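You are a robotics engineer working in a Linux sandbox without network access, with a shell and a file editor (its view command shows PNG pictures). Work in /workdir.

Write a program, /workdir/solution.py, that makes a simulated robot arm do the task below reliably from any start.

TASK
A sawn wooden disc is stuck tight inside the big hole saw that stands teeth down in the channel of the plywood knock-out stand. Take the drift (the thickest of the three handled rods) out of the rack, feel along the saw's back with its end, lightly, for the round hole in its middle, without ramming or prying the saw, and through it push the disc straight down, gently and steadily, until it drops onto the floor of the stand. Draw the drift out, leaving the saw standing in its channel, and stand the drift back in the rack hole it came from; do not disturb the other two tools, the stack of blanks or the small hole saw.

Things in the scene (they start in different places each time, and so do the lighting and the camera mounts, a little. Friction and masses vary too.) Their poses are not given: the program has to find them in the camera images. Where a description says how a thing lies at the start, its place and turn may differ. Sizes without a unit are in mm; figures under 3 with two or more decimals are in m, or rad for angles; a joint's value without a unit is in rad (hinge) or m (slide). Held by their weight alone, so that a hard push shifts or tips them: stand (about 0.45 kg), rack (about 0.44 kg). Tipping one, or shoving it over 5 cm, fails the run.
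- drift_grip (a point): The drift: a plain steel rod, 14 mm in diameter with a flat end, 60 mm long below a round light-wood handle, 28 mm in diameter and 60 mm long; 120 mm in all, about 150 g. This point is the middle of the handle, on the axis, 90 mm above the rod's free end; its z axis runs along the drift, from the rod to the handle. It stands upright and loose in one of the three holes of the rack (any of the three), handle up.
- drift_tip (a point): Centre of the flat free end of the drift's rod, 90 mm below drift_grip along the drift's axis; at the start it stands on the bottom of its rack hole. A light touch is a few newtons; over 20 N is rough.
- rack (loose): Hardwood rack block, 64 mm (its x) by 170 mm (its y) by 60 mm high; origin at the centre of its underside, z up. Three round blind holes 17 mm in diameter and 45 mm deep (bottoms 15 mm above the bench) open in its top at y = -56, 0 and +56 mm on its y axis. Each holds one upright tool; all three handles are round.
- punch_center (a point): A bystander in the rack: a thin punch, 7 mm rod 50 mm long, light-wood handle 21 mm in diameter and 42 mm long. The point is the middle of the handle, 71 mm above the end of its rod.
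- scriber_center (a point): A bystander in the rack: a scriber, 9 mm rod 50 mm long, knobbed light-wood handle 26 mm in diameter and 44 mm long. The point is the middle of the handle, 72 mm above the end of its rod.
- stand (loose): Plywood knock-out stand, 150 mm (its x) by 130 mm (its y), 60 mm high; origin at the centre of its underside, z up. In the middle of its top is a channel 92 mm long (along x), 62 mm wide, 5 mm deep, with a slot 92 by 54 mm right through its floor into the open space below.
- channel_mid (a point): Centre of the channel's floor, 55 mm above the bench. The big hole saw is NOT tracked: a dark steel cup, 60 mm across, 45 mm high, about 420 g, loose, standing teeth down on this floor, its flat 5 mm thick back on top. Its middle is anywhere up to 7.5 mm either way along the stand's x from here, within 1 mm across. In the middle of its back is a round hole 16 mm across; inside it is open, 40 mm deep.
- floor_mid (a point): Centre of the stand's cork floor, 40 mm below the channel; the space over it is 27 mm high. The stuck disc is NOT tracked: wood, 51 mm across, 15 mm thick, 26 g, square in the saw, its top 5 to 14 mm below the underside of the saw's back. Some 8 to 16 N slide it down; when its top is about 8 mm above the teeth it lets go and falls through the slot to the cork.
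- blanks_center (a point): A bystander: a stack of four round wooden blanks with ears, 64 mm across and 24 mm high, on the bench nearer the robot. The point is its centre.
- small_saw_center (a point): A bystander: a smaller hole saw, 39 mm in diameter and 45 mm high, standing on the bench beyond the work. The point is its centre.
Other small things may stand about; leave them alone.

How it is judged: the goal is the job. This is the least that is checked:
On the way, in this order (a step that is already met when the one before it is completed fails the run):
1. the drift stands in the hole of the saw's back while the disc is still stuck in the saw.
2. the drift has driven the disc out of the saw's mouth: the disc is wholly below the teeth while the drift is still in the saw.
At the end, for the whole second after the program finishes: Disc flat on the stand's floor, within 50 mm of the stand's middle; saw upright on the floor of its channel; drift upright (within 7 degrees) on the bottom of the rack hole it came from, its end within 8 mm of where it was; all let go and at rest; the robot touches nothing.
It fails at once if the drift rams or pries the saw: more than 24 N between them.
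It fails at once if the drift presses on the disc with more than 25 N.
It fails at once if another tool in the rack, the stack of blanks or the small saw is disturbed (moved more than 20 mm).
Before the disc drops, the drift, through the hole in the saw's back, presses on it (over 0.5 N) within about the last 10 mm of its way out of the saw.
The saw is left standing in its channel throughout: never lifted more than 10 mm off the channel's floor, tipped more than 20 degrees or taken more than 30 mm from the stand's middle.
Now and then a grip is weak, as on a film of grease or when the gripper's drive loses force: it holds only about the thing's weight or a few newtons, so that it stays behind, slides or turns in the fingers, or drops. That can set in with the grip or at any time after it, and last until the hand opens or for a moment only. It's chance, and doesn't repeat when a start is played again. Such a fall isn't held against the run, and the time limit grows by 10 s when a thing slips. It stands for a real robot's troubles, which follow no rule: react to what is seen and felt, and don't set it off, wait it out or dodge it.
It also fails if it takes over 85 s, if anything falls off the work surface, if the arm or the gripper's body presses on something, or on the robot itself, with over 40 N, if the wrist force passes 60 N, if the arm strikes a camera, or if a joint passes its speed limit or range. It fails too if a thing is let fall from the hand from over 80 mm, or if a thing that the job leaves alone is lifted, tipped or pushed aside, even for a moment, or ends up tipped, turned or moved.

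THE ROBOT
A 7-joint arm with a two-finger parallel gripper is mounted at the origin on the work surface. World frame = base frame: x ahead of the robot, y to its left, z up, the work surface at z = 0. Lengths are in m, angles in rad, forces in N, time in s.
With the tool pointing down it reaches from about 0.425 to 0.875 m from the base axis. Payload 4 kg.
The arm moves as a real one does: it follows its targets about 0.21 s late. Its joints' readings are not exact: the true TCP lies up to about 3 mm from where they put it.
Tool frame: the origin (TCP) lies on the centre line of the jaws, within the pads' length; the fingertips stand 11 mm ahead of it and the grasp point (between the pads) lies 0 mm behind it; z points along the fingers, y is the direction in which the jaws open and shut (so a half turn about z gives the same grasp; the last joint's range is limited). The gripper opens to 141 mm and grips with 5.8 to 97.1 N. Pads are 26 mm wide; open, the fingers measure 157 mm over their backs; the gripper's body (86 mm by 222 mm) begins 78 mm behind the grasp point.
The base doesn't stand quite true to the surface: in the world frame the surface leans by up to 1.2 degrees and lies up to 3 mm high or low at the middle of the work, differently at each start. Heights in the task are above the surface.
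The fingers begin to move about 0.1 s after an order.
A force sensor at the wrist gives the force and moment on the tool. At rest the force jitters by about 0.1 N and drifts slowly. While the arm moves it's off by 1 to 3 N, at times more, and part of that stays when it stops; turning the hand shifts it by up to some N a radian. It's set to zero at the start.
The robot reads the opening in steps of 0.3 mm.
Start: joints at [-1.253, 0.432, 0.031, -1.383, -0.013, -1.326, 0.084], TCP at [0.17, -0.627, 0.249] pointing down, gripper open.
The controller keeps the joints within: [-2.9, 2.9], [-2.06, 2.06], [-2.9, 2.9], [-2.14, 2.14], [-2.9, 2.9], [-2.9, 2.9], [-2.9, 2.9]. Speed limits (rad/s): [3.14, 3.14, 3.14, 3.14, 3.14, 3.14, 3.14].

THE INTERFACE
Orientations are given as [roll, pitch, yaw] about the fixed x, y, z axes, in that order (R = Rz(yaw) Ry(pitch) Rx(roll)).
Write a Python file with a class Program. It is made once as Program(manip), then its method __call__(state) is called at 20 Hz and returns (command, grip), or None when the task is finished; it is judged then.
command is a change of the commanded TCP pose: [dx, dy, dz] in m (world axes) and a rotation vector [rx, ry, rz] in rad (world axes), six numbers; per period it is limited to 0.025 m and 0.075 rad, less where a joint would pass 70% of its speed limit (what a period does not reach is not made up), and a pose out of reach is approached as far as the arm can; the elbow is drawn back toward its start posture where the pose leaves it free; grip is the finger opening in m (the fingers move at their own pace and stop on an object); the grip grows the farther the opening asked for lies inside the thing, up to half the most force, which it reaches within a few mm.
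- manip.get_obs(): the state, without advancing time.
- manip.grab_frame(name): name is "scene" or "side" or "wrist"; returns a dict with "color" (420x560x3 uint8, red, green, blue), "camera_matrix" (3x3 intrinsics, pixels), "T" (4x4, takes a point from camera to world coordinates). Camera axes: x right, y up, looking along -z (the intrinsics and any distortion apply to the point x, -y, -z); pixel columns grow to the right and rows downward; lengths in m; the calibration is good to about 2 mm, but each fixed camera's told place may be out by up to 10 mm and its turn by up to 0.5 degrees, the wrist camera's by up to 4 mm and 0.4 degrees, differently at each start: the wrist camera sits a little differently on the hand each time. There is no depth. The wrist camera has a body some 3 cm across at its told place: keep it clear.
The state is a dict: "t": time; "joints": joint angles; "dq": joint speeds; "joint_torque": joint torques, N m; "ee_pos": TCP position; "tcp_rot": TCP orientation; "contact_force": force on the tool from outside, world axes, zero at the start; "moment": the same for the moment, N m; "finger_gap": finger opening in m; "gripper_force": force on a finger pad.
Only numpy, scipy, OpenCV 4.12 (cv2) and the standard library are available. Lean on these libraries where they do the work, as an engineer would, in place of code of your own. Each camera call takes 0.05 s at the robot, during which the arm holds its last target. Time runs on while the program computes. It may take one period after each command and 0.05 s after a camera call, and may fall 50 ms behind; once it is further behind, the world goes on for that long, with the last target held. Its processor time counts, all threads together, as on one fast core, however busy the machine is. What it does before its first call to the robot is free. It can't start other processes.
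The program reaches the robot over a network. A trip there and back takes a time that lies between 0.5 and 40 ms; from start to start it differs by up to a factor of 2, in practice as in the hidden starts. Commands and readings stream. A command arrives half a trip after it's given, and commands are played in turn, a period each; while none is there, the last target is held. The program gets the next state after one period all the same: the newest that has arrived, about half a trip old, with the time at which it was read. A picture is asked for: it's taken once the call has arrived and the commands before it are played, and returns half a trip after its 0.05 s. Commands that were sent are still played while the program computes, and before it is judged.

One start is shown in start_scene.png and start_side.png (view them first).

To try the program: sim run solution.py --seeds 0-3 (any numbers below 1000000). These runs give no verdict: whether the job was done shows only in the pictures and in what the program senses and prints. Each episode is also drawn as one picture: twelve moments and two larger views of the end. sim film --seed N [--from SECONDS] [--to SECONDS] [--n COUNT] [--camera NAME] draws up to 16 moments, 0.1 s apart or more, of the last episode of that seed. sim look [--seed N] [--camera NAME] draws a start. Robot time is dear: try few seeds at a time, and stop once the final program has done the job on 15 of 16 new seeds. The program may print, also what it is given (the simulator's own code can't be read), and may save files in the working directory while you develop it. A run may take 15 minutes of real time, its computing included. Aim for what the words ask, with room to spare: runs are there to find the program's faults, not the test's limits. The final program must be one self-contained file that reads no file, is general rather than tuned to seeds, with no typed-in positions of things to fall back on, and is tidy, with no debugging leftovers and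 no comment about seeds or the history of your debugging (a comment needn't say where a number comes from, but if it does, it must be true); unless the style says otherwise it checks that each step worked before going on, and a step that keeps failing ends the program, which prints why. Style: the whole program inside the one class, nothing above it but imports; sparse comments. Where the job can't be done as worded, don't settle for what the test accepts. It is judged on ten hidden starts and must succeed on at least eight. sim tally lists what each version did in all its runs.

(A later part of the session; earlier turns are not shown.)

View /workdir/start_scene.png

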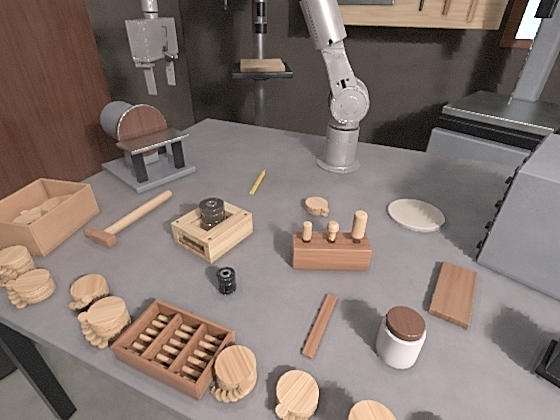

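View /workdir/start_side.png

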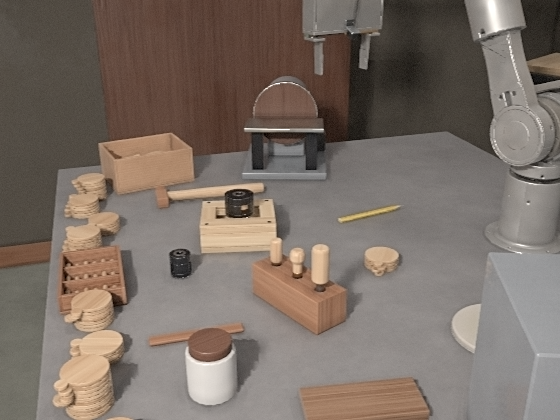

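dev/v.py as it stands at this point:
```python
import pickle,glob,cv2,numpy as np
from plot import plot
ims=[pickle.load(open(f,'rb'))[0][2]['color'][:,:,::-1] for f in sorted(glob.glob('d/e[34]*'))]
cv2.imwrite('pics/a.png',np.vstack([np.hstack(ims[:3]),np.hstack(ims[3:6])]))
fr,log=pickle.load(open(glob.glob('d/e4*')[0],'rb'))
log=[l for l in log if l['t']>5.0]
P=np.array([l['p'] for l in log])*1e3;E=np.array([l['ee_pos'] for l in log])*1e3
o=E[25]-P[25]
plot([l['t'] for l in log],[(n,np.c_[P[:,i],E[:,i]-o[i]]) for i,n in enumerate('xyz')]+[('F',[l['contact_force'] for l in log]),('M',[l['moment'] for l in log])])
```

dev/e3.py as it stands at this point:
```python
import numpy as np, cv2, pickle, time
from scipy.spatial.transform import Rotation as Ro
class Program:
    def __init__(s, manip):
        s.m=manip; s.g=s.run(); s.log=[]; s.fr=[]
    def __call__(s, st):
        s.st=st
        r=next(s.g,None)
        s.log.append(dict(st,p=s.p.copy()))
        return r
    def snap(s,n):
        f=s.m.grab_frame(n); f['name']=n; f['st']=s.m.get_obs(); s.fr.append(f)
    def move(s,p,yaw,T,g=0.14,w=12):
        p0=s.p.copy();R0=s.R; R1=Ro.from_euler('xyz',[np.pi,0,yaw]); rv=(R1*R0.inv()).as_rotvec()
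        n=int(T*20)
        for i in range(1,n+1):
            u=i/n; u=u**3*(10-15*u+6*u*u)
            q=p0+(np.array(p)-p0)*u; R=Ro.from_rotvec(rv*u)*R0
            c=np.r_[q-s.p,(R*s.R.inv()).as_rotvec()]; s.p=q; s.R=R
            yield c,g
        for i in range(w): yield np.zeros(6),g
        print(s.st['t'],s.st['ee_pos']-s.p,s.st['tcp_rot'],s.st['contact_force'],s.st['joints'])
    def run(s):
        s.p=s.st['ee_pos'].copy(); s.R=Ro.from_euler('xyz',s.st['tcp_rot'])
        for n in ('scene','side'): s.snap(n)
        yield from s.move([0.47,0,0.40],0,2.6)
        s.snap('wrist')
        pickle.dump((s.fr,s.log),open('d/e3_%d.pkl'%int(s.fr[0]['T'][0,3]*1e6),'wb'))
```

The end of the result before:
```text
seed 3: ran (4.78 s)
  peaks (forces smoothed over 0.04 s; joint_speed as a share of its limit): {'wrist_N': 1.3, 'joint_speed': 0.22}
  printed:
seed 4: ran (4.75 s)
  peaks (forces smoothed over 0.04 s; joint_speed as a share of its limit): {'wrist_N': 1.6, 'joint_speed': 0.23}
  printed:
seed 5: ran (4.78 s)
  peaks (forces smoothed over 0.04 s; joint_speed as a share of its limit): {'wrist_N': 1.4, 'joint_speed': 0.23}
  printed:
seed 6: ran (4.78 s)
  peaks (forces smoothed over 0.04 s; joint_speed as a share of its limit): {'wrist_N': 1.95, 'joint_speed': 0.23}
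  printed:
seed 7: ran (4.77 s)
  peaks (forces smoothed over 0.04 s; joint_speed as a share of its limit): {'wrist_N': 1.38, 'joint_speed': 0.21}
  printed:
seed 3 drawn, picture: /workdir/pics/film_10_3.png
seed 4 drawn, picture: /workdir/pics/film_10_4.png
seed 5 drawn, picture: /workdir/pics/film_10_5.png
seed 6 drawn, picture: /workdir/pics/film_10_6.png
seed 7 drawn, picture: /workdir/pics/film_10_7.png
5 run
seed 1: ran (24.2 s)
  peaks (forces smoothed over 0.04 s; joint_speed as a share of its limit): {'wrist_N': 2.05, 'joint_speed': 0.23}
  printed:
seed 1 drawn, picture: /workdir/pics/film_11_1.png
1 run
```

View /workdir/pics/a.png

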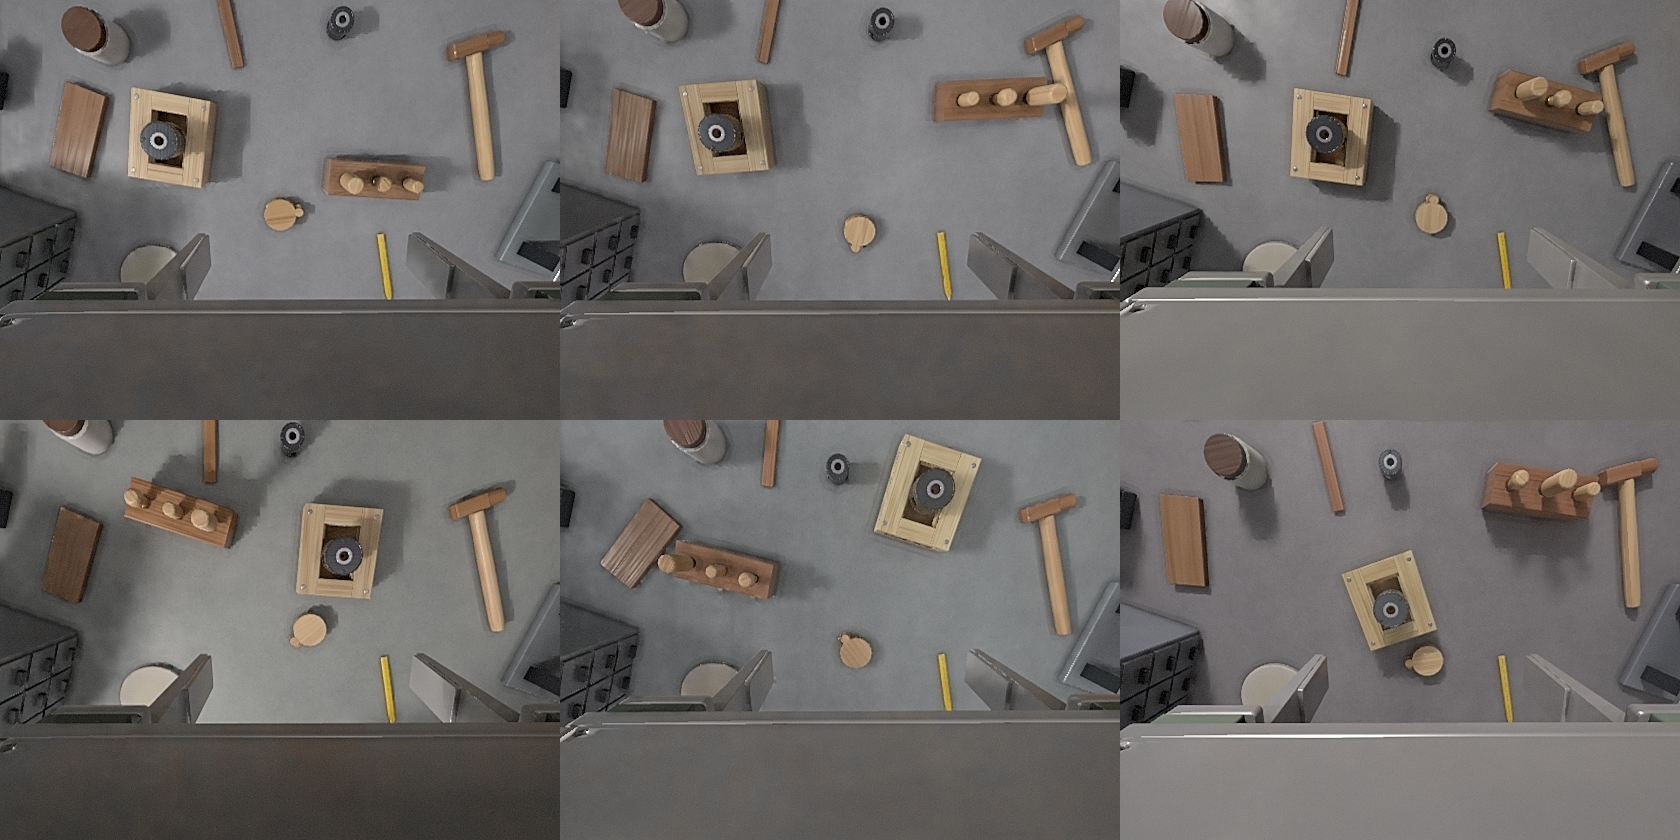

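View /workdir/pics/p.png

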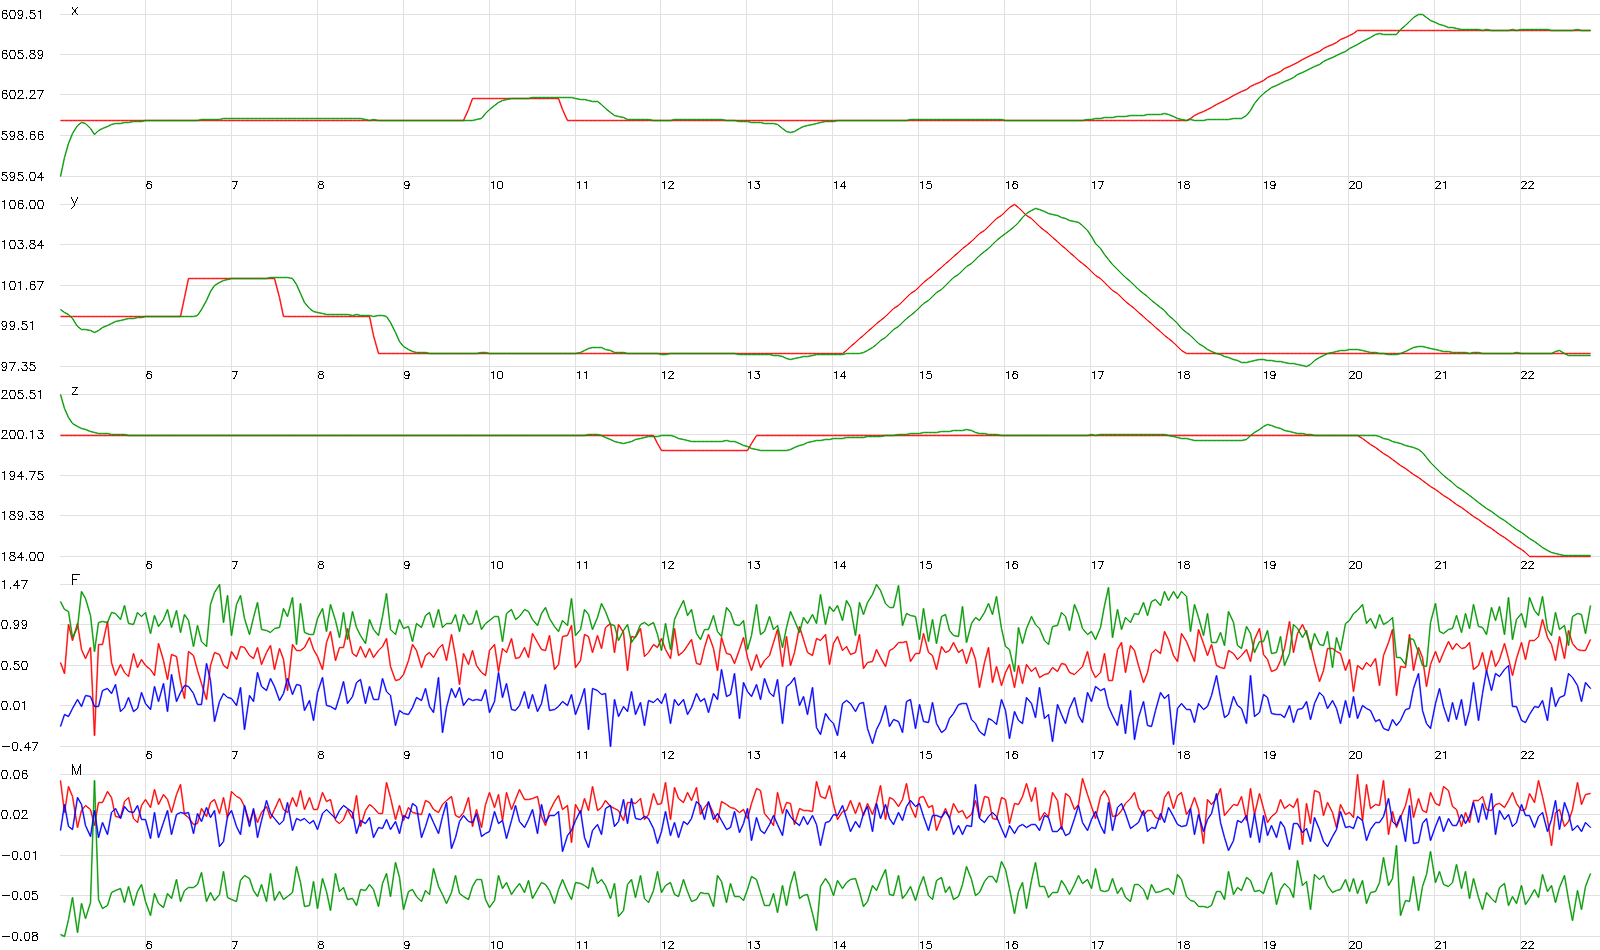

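```bash
cd /workdir; cat > dev/v.py <<'E'
import pickle,glob,cv2,numpy as np
ims=[pickle.load(open(f,'rb'))[0][2]['color'] for f in sorted(glob.glob('d/e[34]*'))]
ims.append(pickle.load(open(sorted(glob.glob('d/e2*'))[0],'rb'))[0][4]['color'])
rows=[]
for im in [ims[i] for i in (1,3,4,5,6)]:
    im=im[:240].astype(np.float32); g=np.median((im/(im.mean(2,keepdims=True)+1)).reshape(-1,3),0); print(g); im=im/g
    L=np.log(im+5); a=L[...,0]-L[...,2]; b=L[...,0]-L[...,1]
    h=np.where(a>.15,b/np.maximum(a,.1),0)
    cm=lambda x:cv2.applyColorMap(np.clip(x*255,0,255).astype(np.uint8),cv2.COLORMAP_JET)
    rows.append(np.hstack([cm(a),cm(b*2),cm((h-.2)/.4)]))
cv2.imwrite('pics/a.png',np.vstack(rows))
E
python3 dev/v.py
```

View /workdir/pics/a.png

```text
[0.9896908 0.983871  1.0026315]
[1.         0.99715906 0.9756098 ]
[0.97989947 0.99452055 1.        ]
[1.0102041 0.9736842 0.9892761]
[0.98507464 1.         0.9908257 ]
```

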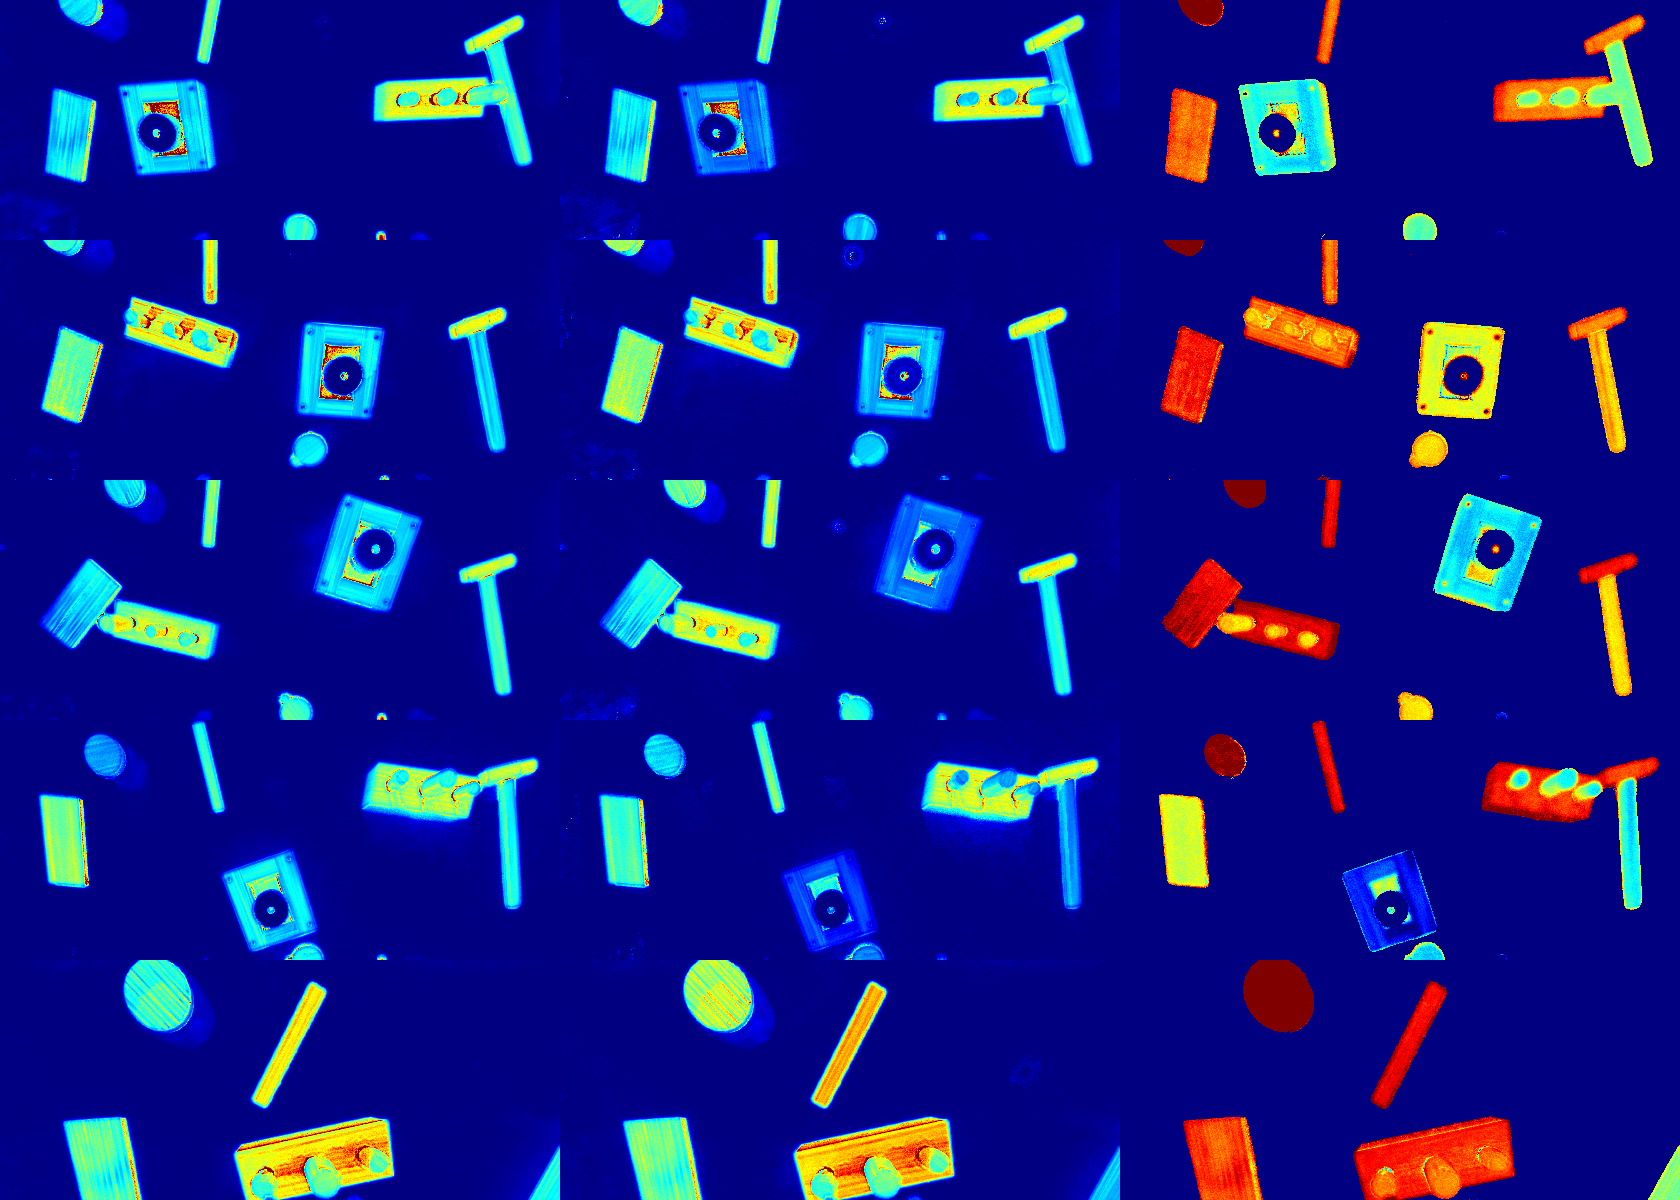

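```bash
cd /workdir; cat > dev/per.py <<'E'
import cv2
import numpy as np
from scipy.optimize import least_squares
from scipy.spatial.transform import Rotation


class Program:
    HOLES = (-0.056, 0.0, 0.056)
    RACK = np.array([[x, y, z] for x in (-0.032, 0.032) for y in (-0.085, 0.085) for z in (0.0, 0.06)])

    @staticmethod
    def prepare(frame):
        rgb = frame["color"].astype(np.float32)
        bench = rgb[:280:4, ::4].reshape(-1, 3)
        rgb /= np.median(bench / (bench.mean(1, keepdims=True) + 1), axis=0).astype(np.float32)
        chroma = rgb[..., 0] - rgb[..., 2]
        wood = np.clip((chroma / (rgb[..., 0] + rgb[..., 2] + 10) - 0.06) / 0.06, 0, 1)
        return dict(frame, rgb=rgb, grey=rgb.mean(2), chroma=chroma, wood=wood, blue=np.log(rgb[..., 2] + 10))

    @staticmethod
    def project(K, T, points):
        c = (points - T[:3, 3]) @ T[:3, :3] * [1, -1, -1]
        return c[..., :2] / c[..., 2:] * [K[0, 0], K[1, 1]] + K[:2, 2]

    @staticmethod
    def sample(image, uv):
        flat = uv.reshape(-1, uv.shape[-2], 2).astype(np.float32)
        out = cv2.remap(image, flat, None, cv2.INTER_LINEAR, borderMode=cv2.BORDER_REPLICATE)
        return out.reshape(uv.shape[:-1] + image.shape[2:])

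    def look_up(self, view, layer, points):
        return self.sample(view[layer], self.project(view["camera_matrix"], view["T"], points))

    @staticmethod
    def circle(radius, z=0.0, n=40):
        a = np.arange(n) * 2 * np.pi / n
        return np.c_[radius * np.cos(a), radius * np.sin(a), np.full(n, z)]

    @staticmethod
    def plan_grid(z):
        x, y = np.meshgrid(np.arange(0.34, 0.86, 0.003), np.arange(-0.48, 0.48, 0.003), indexing="ij")
        return np.dstack([x, y, np.full_like(x, z)])

    def spot_saw(self, view):
        grid = self.plan_grid(0.1)
        r = np.hypot(*np.mgrid[-20:21, -20:21]) * 0.003
        back, stand = (r > 0.011) & (r < 0.027), (r > 0.036) & (r < 0.052)
        score = cv2.filter2D(self.look_up(view, "wood", grid), -1, stand / stand.sum() - back / back.sum())
        i = np.unravel_index(score.argmax(), score.shape)
        return grid[i], score[i]

    def spot_rack(self, view):
        grid = self.plan_grid(0.06)
        wood = self.look_up(view, "wood", grid)
        blue = self.look_up(view, "blue", grid)
        tops = self.look_up(view, "blue", self.plan_grid(0.1))
        tops_wood = self.look_up(view, "wood", self.plan_grid(0.1))
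        dx, dy = np.mgrid[-38:39, -38:39] * 0.003
        best = (-np.inf,)
        for yaw in np.radians(np.arange(-90, 90, 5)):
            u, v = dx * np.cos(yaw) + dy * np.sin(yaw), dy * np.cos(yaw) - dx * np.sin(yaw)
            top = (abs(u) < 0.03) & (abs(v) < 0.083)
            around = (abs(u) < 0.05) & (abs(v) < 0.103) & ((abs(u) > 0.034) | (abs(v) > 0.087))
            rim = top & (abs(u) > 0.018)
            handles = np.hypot(u, abs(abs(v) - 0.028) - 0.028) < 0.008
            mean = lambda image, mask: cv2.filter2D(image, -1, (mask / mask.sum()).astype(np.float32))
            score = (2 * mean(wood, top) - mean(wood, around) + mean(tops_wood, handles) - 2
                     + np.clip(mean(tops, handles) - mean(blue, rim), -0.4, 0.4))
            i = np.unravel_index(score.argmax(), score.shape)
            if score[i] > best[0]:
                best = (score[i], grid[i] - [0, 0, 0.06], yaw)
        return best[1], best[2], best[0]
E
cat > dev/v.py <<'E'
import pickle,glob,cv2,numpy as np,time
from per import *
P=Program(); out=[]
for f in sorted(glob.glob('d/e[234]*')):
    v=P.prepare(pickle.load(open(f,'rb'))[0][2]); t=time.process_time()
    s,ss=P.spot_saw(v); c,yaw,sc=P.spot_rack(v); print(s,ss,c,yaw,sc,time.process_time()-t)
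    im=v['color'][:,:,::-1].copy()
    for q in P.project(v['camera_matrix'],v['T'],np.vstack([P.circle(.03)+s,Rotation.from_euler('z',yaw).apply(P.RACK)+c])): cv2.circle(im,tuple(q.astype(int)),2,(0,255,0),-1)
    out.append(im[:300])
out.append(out[0]*0)
cv2.imwrite('pics/a.png',np.vstack([np.hstack(out[i:i+3]) for i in (0,3,6)]))
for f in glob.glob('d/e4*'):
    fr,log=pickle.load(open(f,'rb'))
    for i in (0,1,3,62,120,150): print(log[i]['t'],log[i]['ee_pos'],log[i]['ee_pos']-log[i]['p'],log[i]['tcp_rot'])
E
python3 dev/v.py
```

View /workdir/pics/a.png

```text
[ 0.532 -0.246  0.1  ] 0.80744696 [0.577 0.132 0.   ] 0.17453292519943295 1.2065027 0.37972492599999985
[ 0.469 -0.207  0.1  ] 0.6220414 [0.859 0.468 0.   ] 0.0 1.032251 0.3720491530000001
[0.535 0.207 0.1  ] 0.98281974 [ 0.463 -0.156  0.   ] -0.08726646259971647 1.2281713 0.37054911300000004
[0.547 0.213 0.1  ] 0.9700416 [ 0.598 -0.231  0.   ] 0.0 1.2282442 0.36542715999999986
[0.547 0.138 0.1  ] 0.9906465 [ 0.601 -0.231  0.   ] -0.2617993877991494 1.1387162 0.37227503299999976
[ 0.544 -0.081  0.1  ] 0.9940188 [0.613 0.189 0.   ] -0.2617993877991494 1.2843738 0.3718243130000003
[ 0.64  -0.126  0.1  ] 0.99568915 [0.517 0.228 0.   ] -0.2617993877991494 0.9055116 0.3694974809999998
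[0.457 0.036 0.1  ] 0.99927855 [ 0.649 -0.216  0.   ] -0.08726646259971647 0.91167283 0.3649744799999999
0.0 [ 0.17026259 -0.62809988  0.24606462] [-2.07070472e-05 -4.33916270e-05 -1.06344654e-05] [-3.1401611   0.0034844  -1.30706168]
0.2167 [ 0.17038327 -0.62813118  0.24611378] [-4.01659006e-05 -3.68355063e-04 -3.34542619e-05] [-3.1401994   0.00336205 -1.30683543]
0.3167 [ 0.17035106 -0.62814635  0.24612102] [-0.00112326 -0.00258564 -0.0005659 ] [-3.14022358  0.00334646 -1.30686304]
3.2667 [ 0.46829554 -0.00207123  0.40271357] [-0.00170446 -0.00207123  0.00271357] [ 3.13997960e+00 -2.77542937e-03  7.48015937e-04]
6.2583 [0.59863344 0.09824624 0.20279681] [-0.00136656 -0.00175376  0.00279681] [ 3.14007979e+00 -3.38782601e-03  1.07320187e-03]
7.7583 [0.59881491 0.09997235 0.2027999 ] [-1.18508649e-03 -2.76519945e-05  2.79990359e-03] [ 3.14038316e+00 -3.93329562e-03  1.29392690e-03]
```

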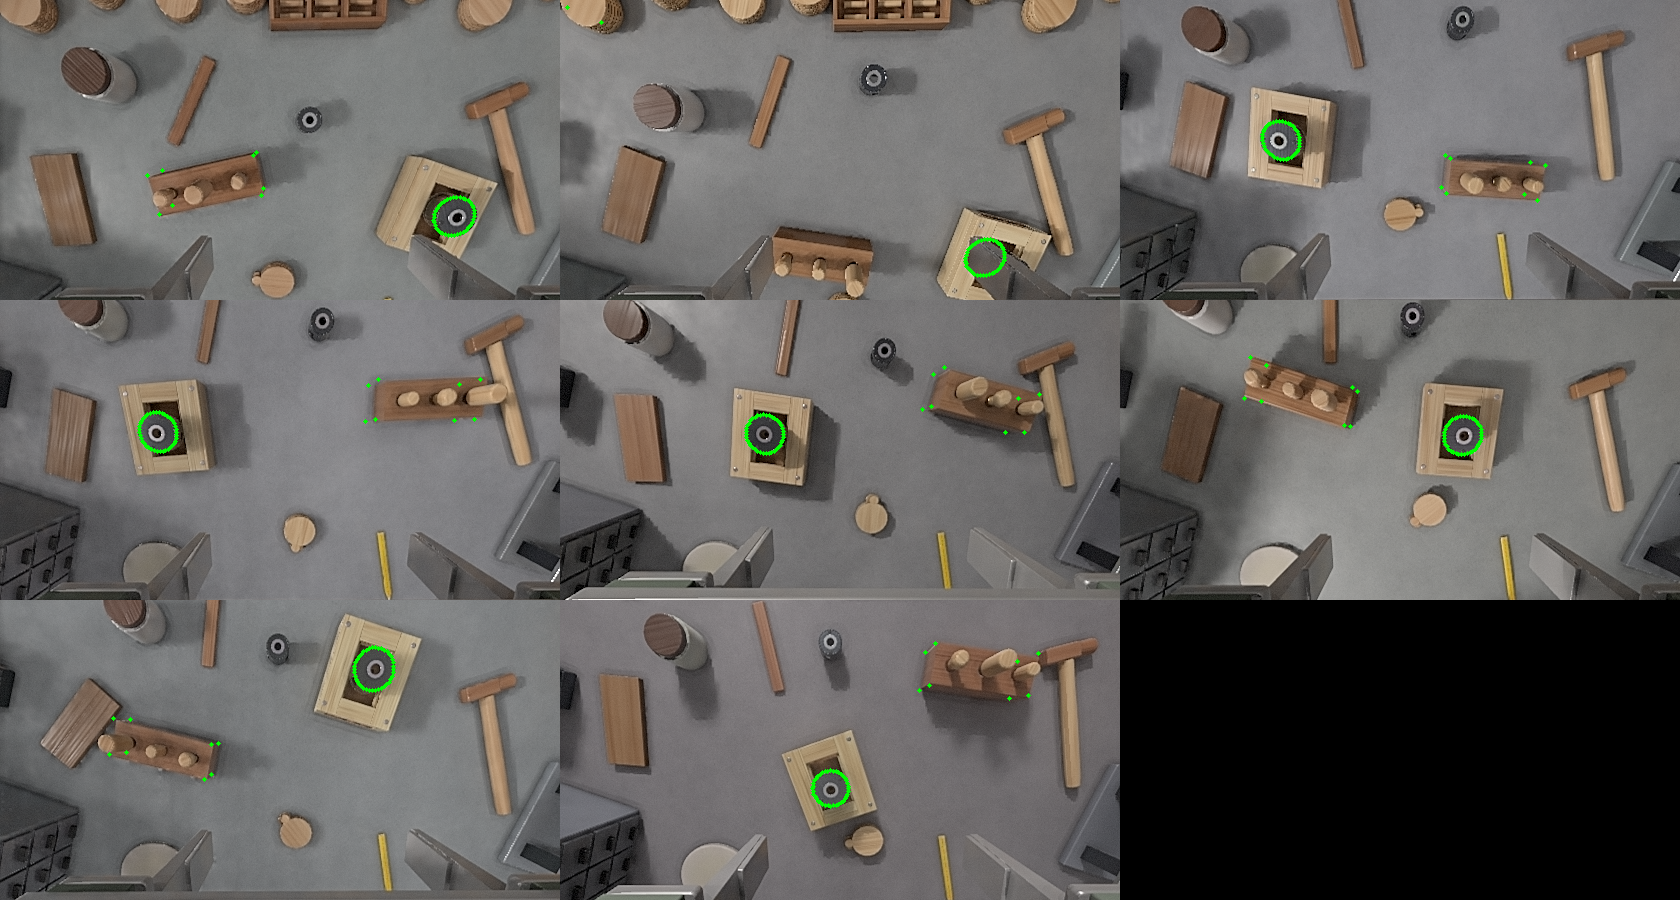

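```bash
cd /workdir; sed -i 's/, borderMode=cv2.BORDER_REPLICATE//; s/np.arange(0.34, 0.86, 0.003), np.arange(-0.48, 0.48, 0.003)/np.arange(0.34, 0.82, 0.003), np.arange(-0.44, 0.44, 0.003)/' dev/per.py
python3 - <<'E'
s=open('dev/e3.py').read()
s=s[:s.index("        yield from s.move([0.47")].replace("class Program:","class Program(Base):")
open('dev/e5.py','w').write(open('dev/per.py').read().replace('class Program','class Base')+s+'''        yield from s.move([0.49,0,0.42],0,2.6,w=8)
        s.snap('wrist'); v=s.prepare(s.fr[-1]); saw,_=s.spot_saw(v); c,yaw,_=s.spot_rack(v)
        for y in (yaw,yaw-np.sign(np.arctan2(c[1],c[0])-yaw)*-np.pi/2):
            yield from s.move(c+Ro.from_euler('z',y).apply([-.06,-.015,.18]),y,1.8)
            s.snap('wrist')
        yield from s.move(saw+Ro.from_euler('z',y).apply([-.03,0,.11]),y,1.8)
        s.snap('wrist')
        pickle.dump((s.fr,s.log),open('d/e5_%d.pkl'%int(s.fr[0]['T'][0,3]*1e6),'wb'))
''')
E
sim run dev/e5.py --seeds 5-8 | grep -v '^    '
cat > dev/v.py <<'E'
import pickle,glob,cv2,numpy as np
cv2.imwrite('pics/a.png',np.vstack([np.hstack([x['color'][:310,:,::-1] for x in pickle.load(open(f,'rb'))[0][3:]]) for f in sorted(glob.glob('d/e5*'))]))
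E
python3 dev/v.py
```

View /workdir/pics/a.png

```text
seed 5: ran (12.5 s, 0.44 s of it while the program computed)
  peaks (forces smoothed over 0.04 s; joint_speed as a share of its limit): {'wrist_N': 2.15, 'joint_speed': 0.49}
  printed:
seed 6: ran (12.48 s, 0.42 s of it while the program computed)
  peaks (forces smoothed over 0.04 s; joint_speed as a share of its limit): {'wrist_N': 1.83, 'joint_speed': 0.5}
  printed:
seed 7: ran (12.46 s, 0.41 s of it while the program computed)
  peaks (forces smoothed over 0.04 s; joint_speed as a share of its limit): {'wrist_N': 1.53, 'joint_speed': 0.53}
  printed:
seed 8: ran (12.42 s, 0.43 s of it while the program computed)
  peaks (forces smoothed over 0.04 s; joint_speed as a share of its limit): {'wrist_N': 1.54, 'joint_speed': 0.49}
  printed:
seed 5 drawn, picture: /workdir/pics/film_15_5.png
seed 6 drawn, picture: /workdir/pics/film_15_6.png
seed 7 drawn, picture: /workdir/pics/film_15_7.png
seed 8 drawn, picture: /workdir/pics/film_15_8.png
4 run
```

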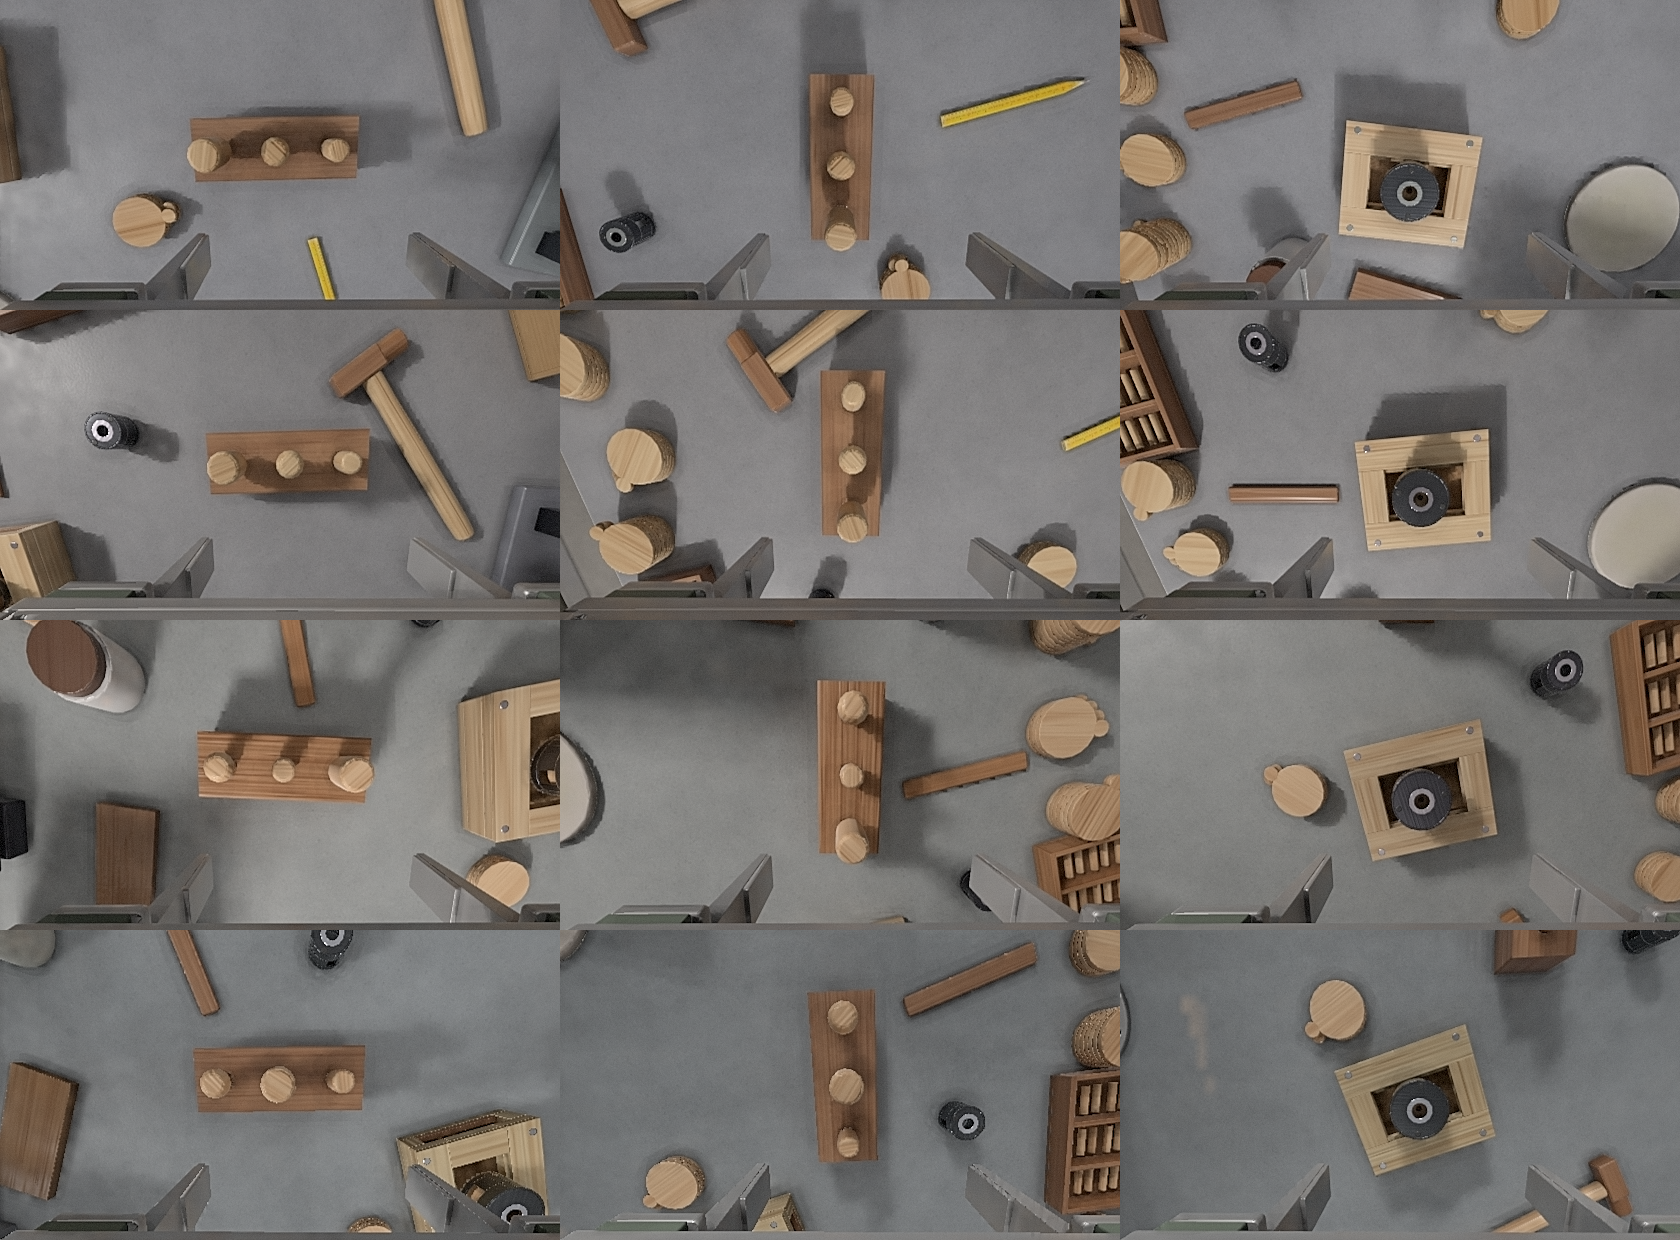

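```bash
cd /workdir; cat >> dev/per.py <<'E'

    @staticmethod
    def remount(T, error):
        """Camera pose T corrected by a shift and a turn given in the camera's own axes."""
        D = np.eye(4)
        D[:3, :3], D[:3, 3] = Rotation.from_rotvec(error[3:]).as_matrix(), error[:3]
        return T @ D

    def trace(self, view, T, body, layer, reach):
        """Image edges beside a convex body's outline: (vertex weights, normals, pixels, strengths)."""
        uv = self.project(view["camera_matrix"], T, body)
        a = cv2.convexHull(uv.astype(np.float32), returnPoints=False)[:, 0]
        b = np.roll(a, -1)
        side = uv[b] - uv[a]
        length = np.linalg.norm(side, axis=1) + 1e-9
        ends = np.cumsum(length)
        s = np.linspace(0, ends[-1], int(np.clip(ends[-1] / 2, 24, 140)), endpoint=False)
        k = np.searchsorted(ends, s, side="right")
        share = (ends[k] - s) / length[k]
        weights = np.zeros((len(s), len(body)))
        weights[np.arange(len(s)), a[k]], weights[np.arange(len(s)), b[k]] = share, 1 - share
        at = self.project(view["camera_matrix"], T, weights @ body)
        along = side[k] / length[k, None]
        normal = np.c_[along[:, 1], -along[:, 0]]
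        steps = np.arange(-reach - 1, reach + 1.01, 0.25)
        line = at[:, None] + steps[:, None] * normal[:, None]
        profile = sum(self.sample(view[layer], line + d * along[:, None]) for d in (-1, 0, 1)) / 3
        drop = profile[:, :-8] - profile[:, 8:]
        if drop.ndim == 3:
            drop = np.linalg.norm(drop, axis=2)
        peak = drop.argmax(1)
        strength = drop.max(1)
        near = abs(np.arange(drop.shape[1]) - peak[:, None]) <= 6
        mass = np.maximum(drop - 0.6 * strength[:, None], 0) * near + 1e-9
        found = at + normal * (mass @ steps[4:-4] / mass.sum(1))[:, None]
        strength[(peak == 0) | (peak == drop.shape[1] - 1) | (at[:, 1] > 280) | (at.min(1) < 3)] = 0
        return weights, normal, found, np.maximum(strength, 0)

    def fit(self, views, model, start, spread, reaches):
        """Fit model(x) -> (mount error, [(convex body, layer, least edge strength)]) to the views."""
        start, spread = np.array(start, float), np.array(spread, float)
        x = start
        for reach in reaches:
            mount, parts = model(x)
            edges = []
            for view in views:
                for i, (body, layer, least) in enumerate(parts):
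                    w, n, found, strength = self.trace(view, self.remount(view["T"], mount), body, layer, reach)
                    keep = strength > least
                    edges.append((view, i, w[keep], n[keep], found[keep], len(keep)))

            def misfit(u):
                mount, parts = model(start + u * spread)
                gaps = [((self.project(v["camera_matrix"], self.remount(v["T"], mount), w @ parts[i][0]) - found) * n).sum(1)
                        for v, i, w, n, found, _ in edges]
                return np.concatenate(gaps)

            scale = max(0.4, reach / 5)

            def cost(u):
                r = misfit(u) / scale
                return np.r_[np.sign(r) * np.sqrt(np.log1p(r * r)), u]

            u = least_squares(cost, (x - start) / spread, method="lm", max_nfev=8 * len(x), xtol=1e-3, ftol=1e-3).x
            x = start + u * spread
        self.dbg = edges, misfit(u)
        return x, (abs(misfit(u)) < 0.8).sum() / sum(e[5] for e in edges)

    def handle(self, tip, axis=(0, 0, 1)):
        body = np.vstack([self.circle(r, z, 24) for r, z in ((0.012, 0.06), (0.014, 0.063), (0.014, 0.117), (0.0115, 0.12))])
        return tip + Rotation.align_vectors([axis], [[0, 0, 1]])[0].apply(body)
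E
cat > dev/v.py <<'E'
import pickle,glob,cv2,numpy as np,time
from per import *
np.set_printoptions(precision=2,suppress=True,linewidth=200)
P=Program(); out=[]
def draw(v,pts,c,k=4,w=100):
    im=cv2.resize(cv2.getRectSubPix(v['color'],(2*w+1,2*w+1),tuple(map(float,c)))[:,:,::-1],None,fx=k,fy=k,interpolation=cv2.INTER_CUBIC)
    for col,pp in pts:
        for q in pp: cv2.circle(im,tuple((((q-c+w+.5)*k-.5)).round().astype(int)),1,col,-1)
    return im
for f in sorted(glob.glob('d/e5*')):
    V=[P.prepare(x) for x in pickle.load(open(f,'rb'))[0][2:]]
    c,yaw,sc=P.spot_rack(V[0]); t=time.process_time()
    def model(x): return x[7:],[(x[:3]+Rotation.from_euler('zxy',x[3:6]).apply(P.RACK+np.sign(P.RACK)*[x[6],x[6],0]),'chroma',10)]
    x,q=P.fit(V[1:3],model,[*c,yaw,0,0,0,*np.zeros(6)],[.02,.02,.008,.1,.01,.01,.0003,.002,.002,.002,.004,.004,.004],(14,6,3,3))
    print(c*1e3,yaw,x*1e3,q,np.median(abs(P.dbg[1])),time.process_time()-t)
    pts=[[((0,255,0),e[4])] for e in P.dbg[0]]
    mount=x[7:]; R=Rotation.from_euler('zxy',x[3:6])
    res=[]
    for h in P.HOLES:
        tip=x[:3]+R.apply([0,h,.015]); t=time.process_time()
        y,q=P.fit(V[1:3],lambda y:(mount,[(P.handle(y,R.apply([0,0,1])),'blue',.06)]),tip,[.001,.001,.001],(3,2))
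        print('  ',h,(y-tip)*1e3,q,time.process_time()-t); res.append((q,P.dbg[0],y))
    q,ed,y=max(res,key=lambda r:r[0])
    for i in (0,1): pts[i]+=[((255,0,0),ed[i][4]),((0,0,255),P.project(V[1+i]['camera_matrix'],P.remount(V[1+i]['T'],mount),P.handle(y)))]
    s,_=P.spot_saw(V[0])
    y,q=P.fit(V[3:],lambda y:(mount,[(P.circle(y[3])+y[:3],'grey',15)]),[*s,.014],[.02,.02,.003,.001],(5,3))
    p3=[((0,255,0),P.dbg[0][0][4])]
    print('  saw',s*1e3,y*1e3,q)
    y,q=P.fit(V[3:],lambda y:(mount,[(P.circle(.03)+y[:3],'rgb',15),(P.circle(y[3])+y[:3],'grey',15),(P.circle(y[4])+y[:3],'rgb',15)]),[*y,.008],[.02,.02,.01,.001,.001],(2,2))
    print('  saw',s*1e3,y*1e3,q)
    p3=[((0,255,0),e[4]) for e in P.dbg[0]]
    out.append(np.hstack([draw(V[1+i],pts[i],np.array([280,155]),3) for i in (0,1)]+[cv2.resize(draw(V[3],p3,np.array([297,183]),7,43),(603,603))]))
cv2.imwrite('pics/a.png',np.vstack(out[:2]));cv2.imwrite('pics/b.png',np.vstack(out[2:]))
E
OMP_NUM_THREADS=1 python3 dev/v.py
```

View /workdir/pics/a.png

```text
[ 460. -158.    0.] -0.08726646259971647 [ 459.51 -156.61   -0.9   -69.11    8.6     0.05   -0.21    1.93   -0.45   -0.07    0.91   -1.82   -0.36] 0.9392857142857143 0.10642632678873691 0.026829809999999954
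   -0.056 [ 0.95 -2.93 -0.43] 0.28346456692913385 0.017641126000000007
   0.0 [-0.87  1.42  0.  ] 0.2920353982300885 0.009909243999999928
   0.056 [-0.21 -0.59 -1.8 ] 0.4409448818897638 0.010167624000000042
  saw [535. 208. 100.] [539.58 208.54  99.65  13.11] 1.0
  saw [535. 208. 100.] [539.61 207.3  105.22  12.85   7.77] 0.896774193548387
[ 601. -233.    0.] -0.2617993877991494 [ 593.58 -241.72   -6.01 -238.69    6.45    3.55   -0.1     0.27   -2.83   -0.33   -3.13    0.03   -0.09] 0.9607142857142857 0.09830493296414153 0.03307840299999998
   -0.056 [-1.63 -2.45 -0.22] 0.2248062015503876 0.024407308999999877
   0.0 [-1.64 -0.25 -0.79] 0.2222222222222222 0.01613011699999989
   0.056 [ 0.22 -0.64 -2.04] 0.5169491525423728 0.009253503000000052
  saw [547. 139. 100.] [545.29 140.15  99.59  12.91] 0.9736842105263158
  saw [547. 139. 100.] [545.5  139.97 100.03  12.91   7.77] 0.875
[613. 190.   0.] -0.2617993877991494 [ 615.62  185.43    4.45 -301.22    2.65    6.3    -0.24    0.24   -0.36   -0.38   -0.07   -1.07   -0.2 ] 0.9321428571428572 0.10807034757551645 0.030295632000000072
   -0.056 [ 0.58 -0.04 -1.7 ] 0.6439393939393939 0.011233154000000134
   0.0 [-0.24 -0.65  0.44] 0.26495726495726496 0.012590735000000075
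   0.056 [ 0.43  0.06 -0.01] 0.14814814814814814 0.012301484999999834
  saw [544. -80. 100.] [543.29 -82.69  99.63  13.04] 1.0
  saw [544. -80. 100.] [543.2  -81.9  104.12  12.82   7.7 ] 0.810126582278481
[565.  49.   0.] -0.08726646259971647 [564.45  48.45   0.04 -69.82  -1.04   2.68  -0.21   1.45   0.12   0.02   0.27  -1.36  -0.26] 1.0 0.17232417283363105 0.025130879000000217
   -0.056 [-1.1  -2.04  0.47] 0.2076923076923077 0.013179805000000044
   0.0 [ 0.31  0.66 -2.8 ] 0.7876106194690266 0.00959193299999983
   0.056 [ 0.87  2.46 -1.46] 0.2556390977443609 0.013603175999999717
  saw [ 415. -167.  100.] [ 413.59 -168.09   99.59   12.96] 1.0
  saw [ 415. -167.  100.] [ 413.43 -167.61  102.69   12.8     7.66] 0.802547770700637
```

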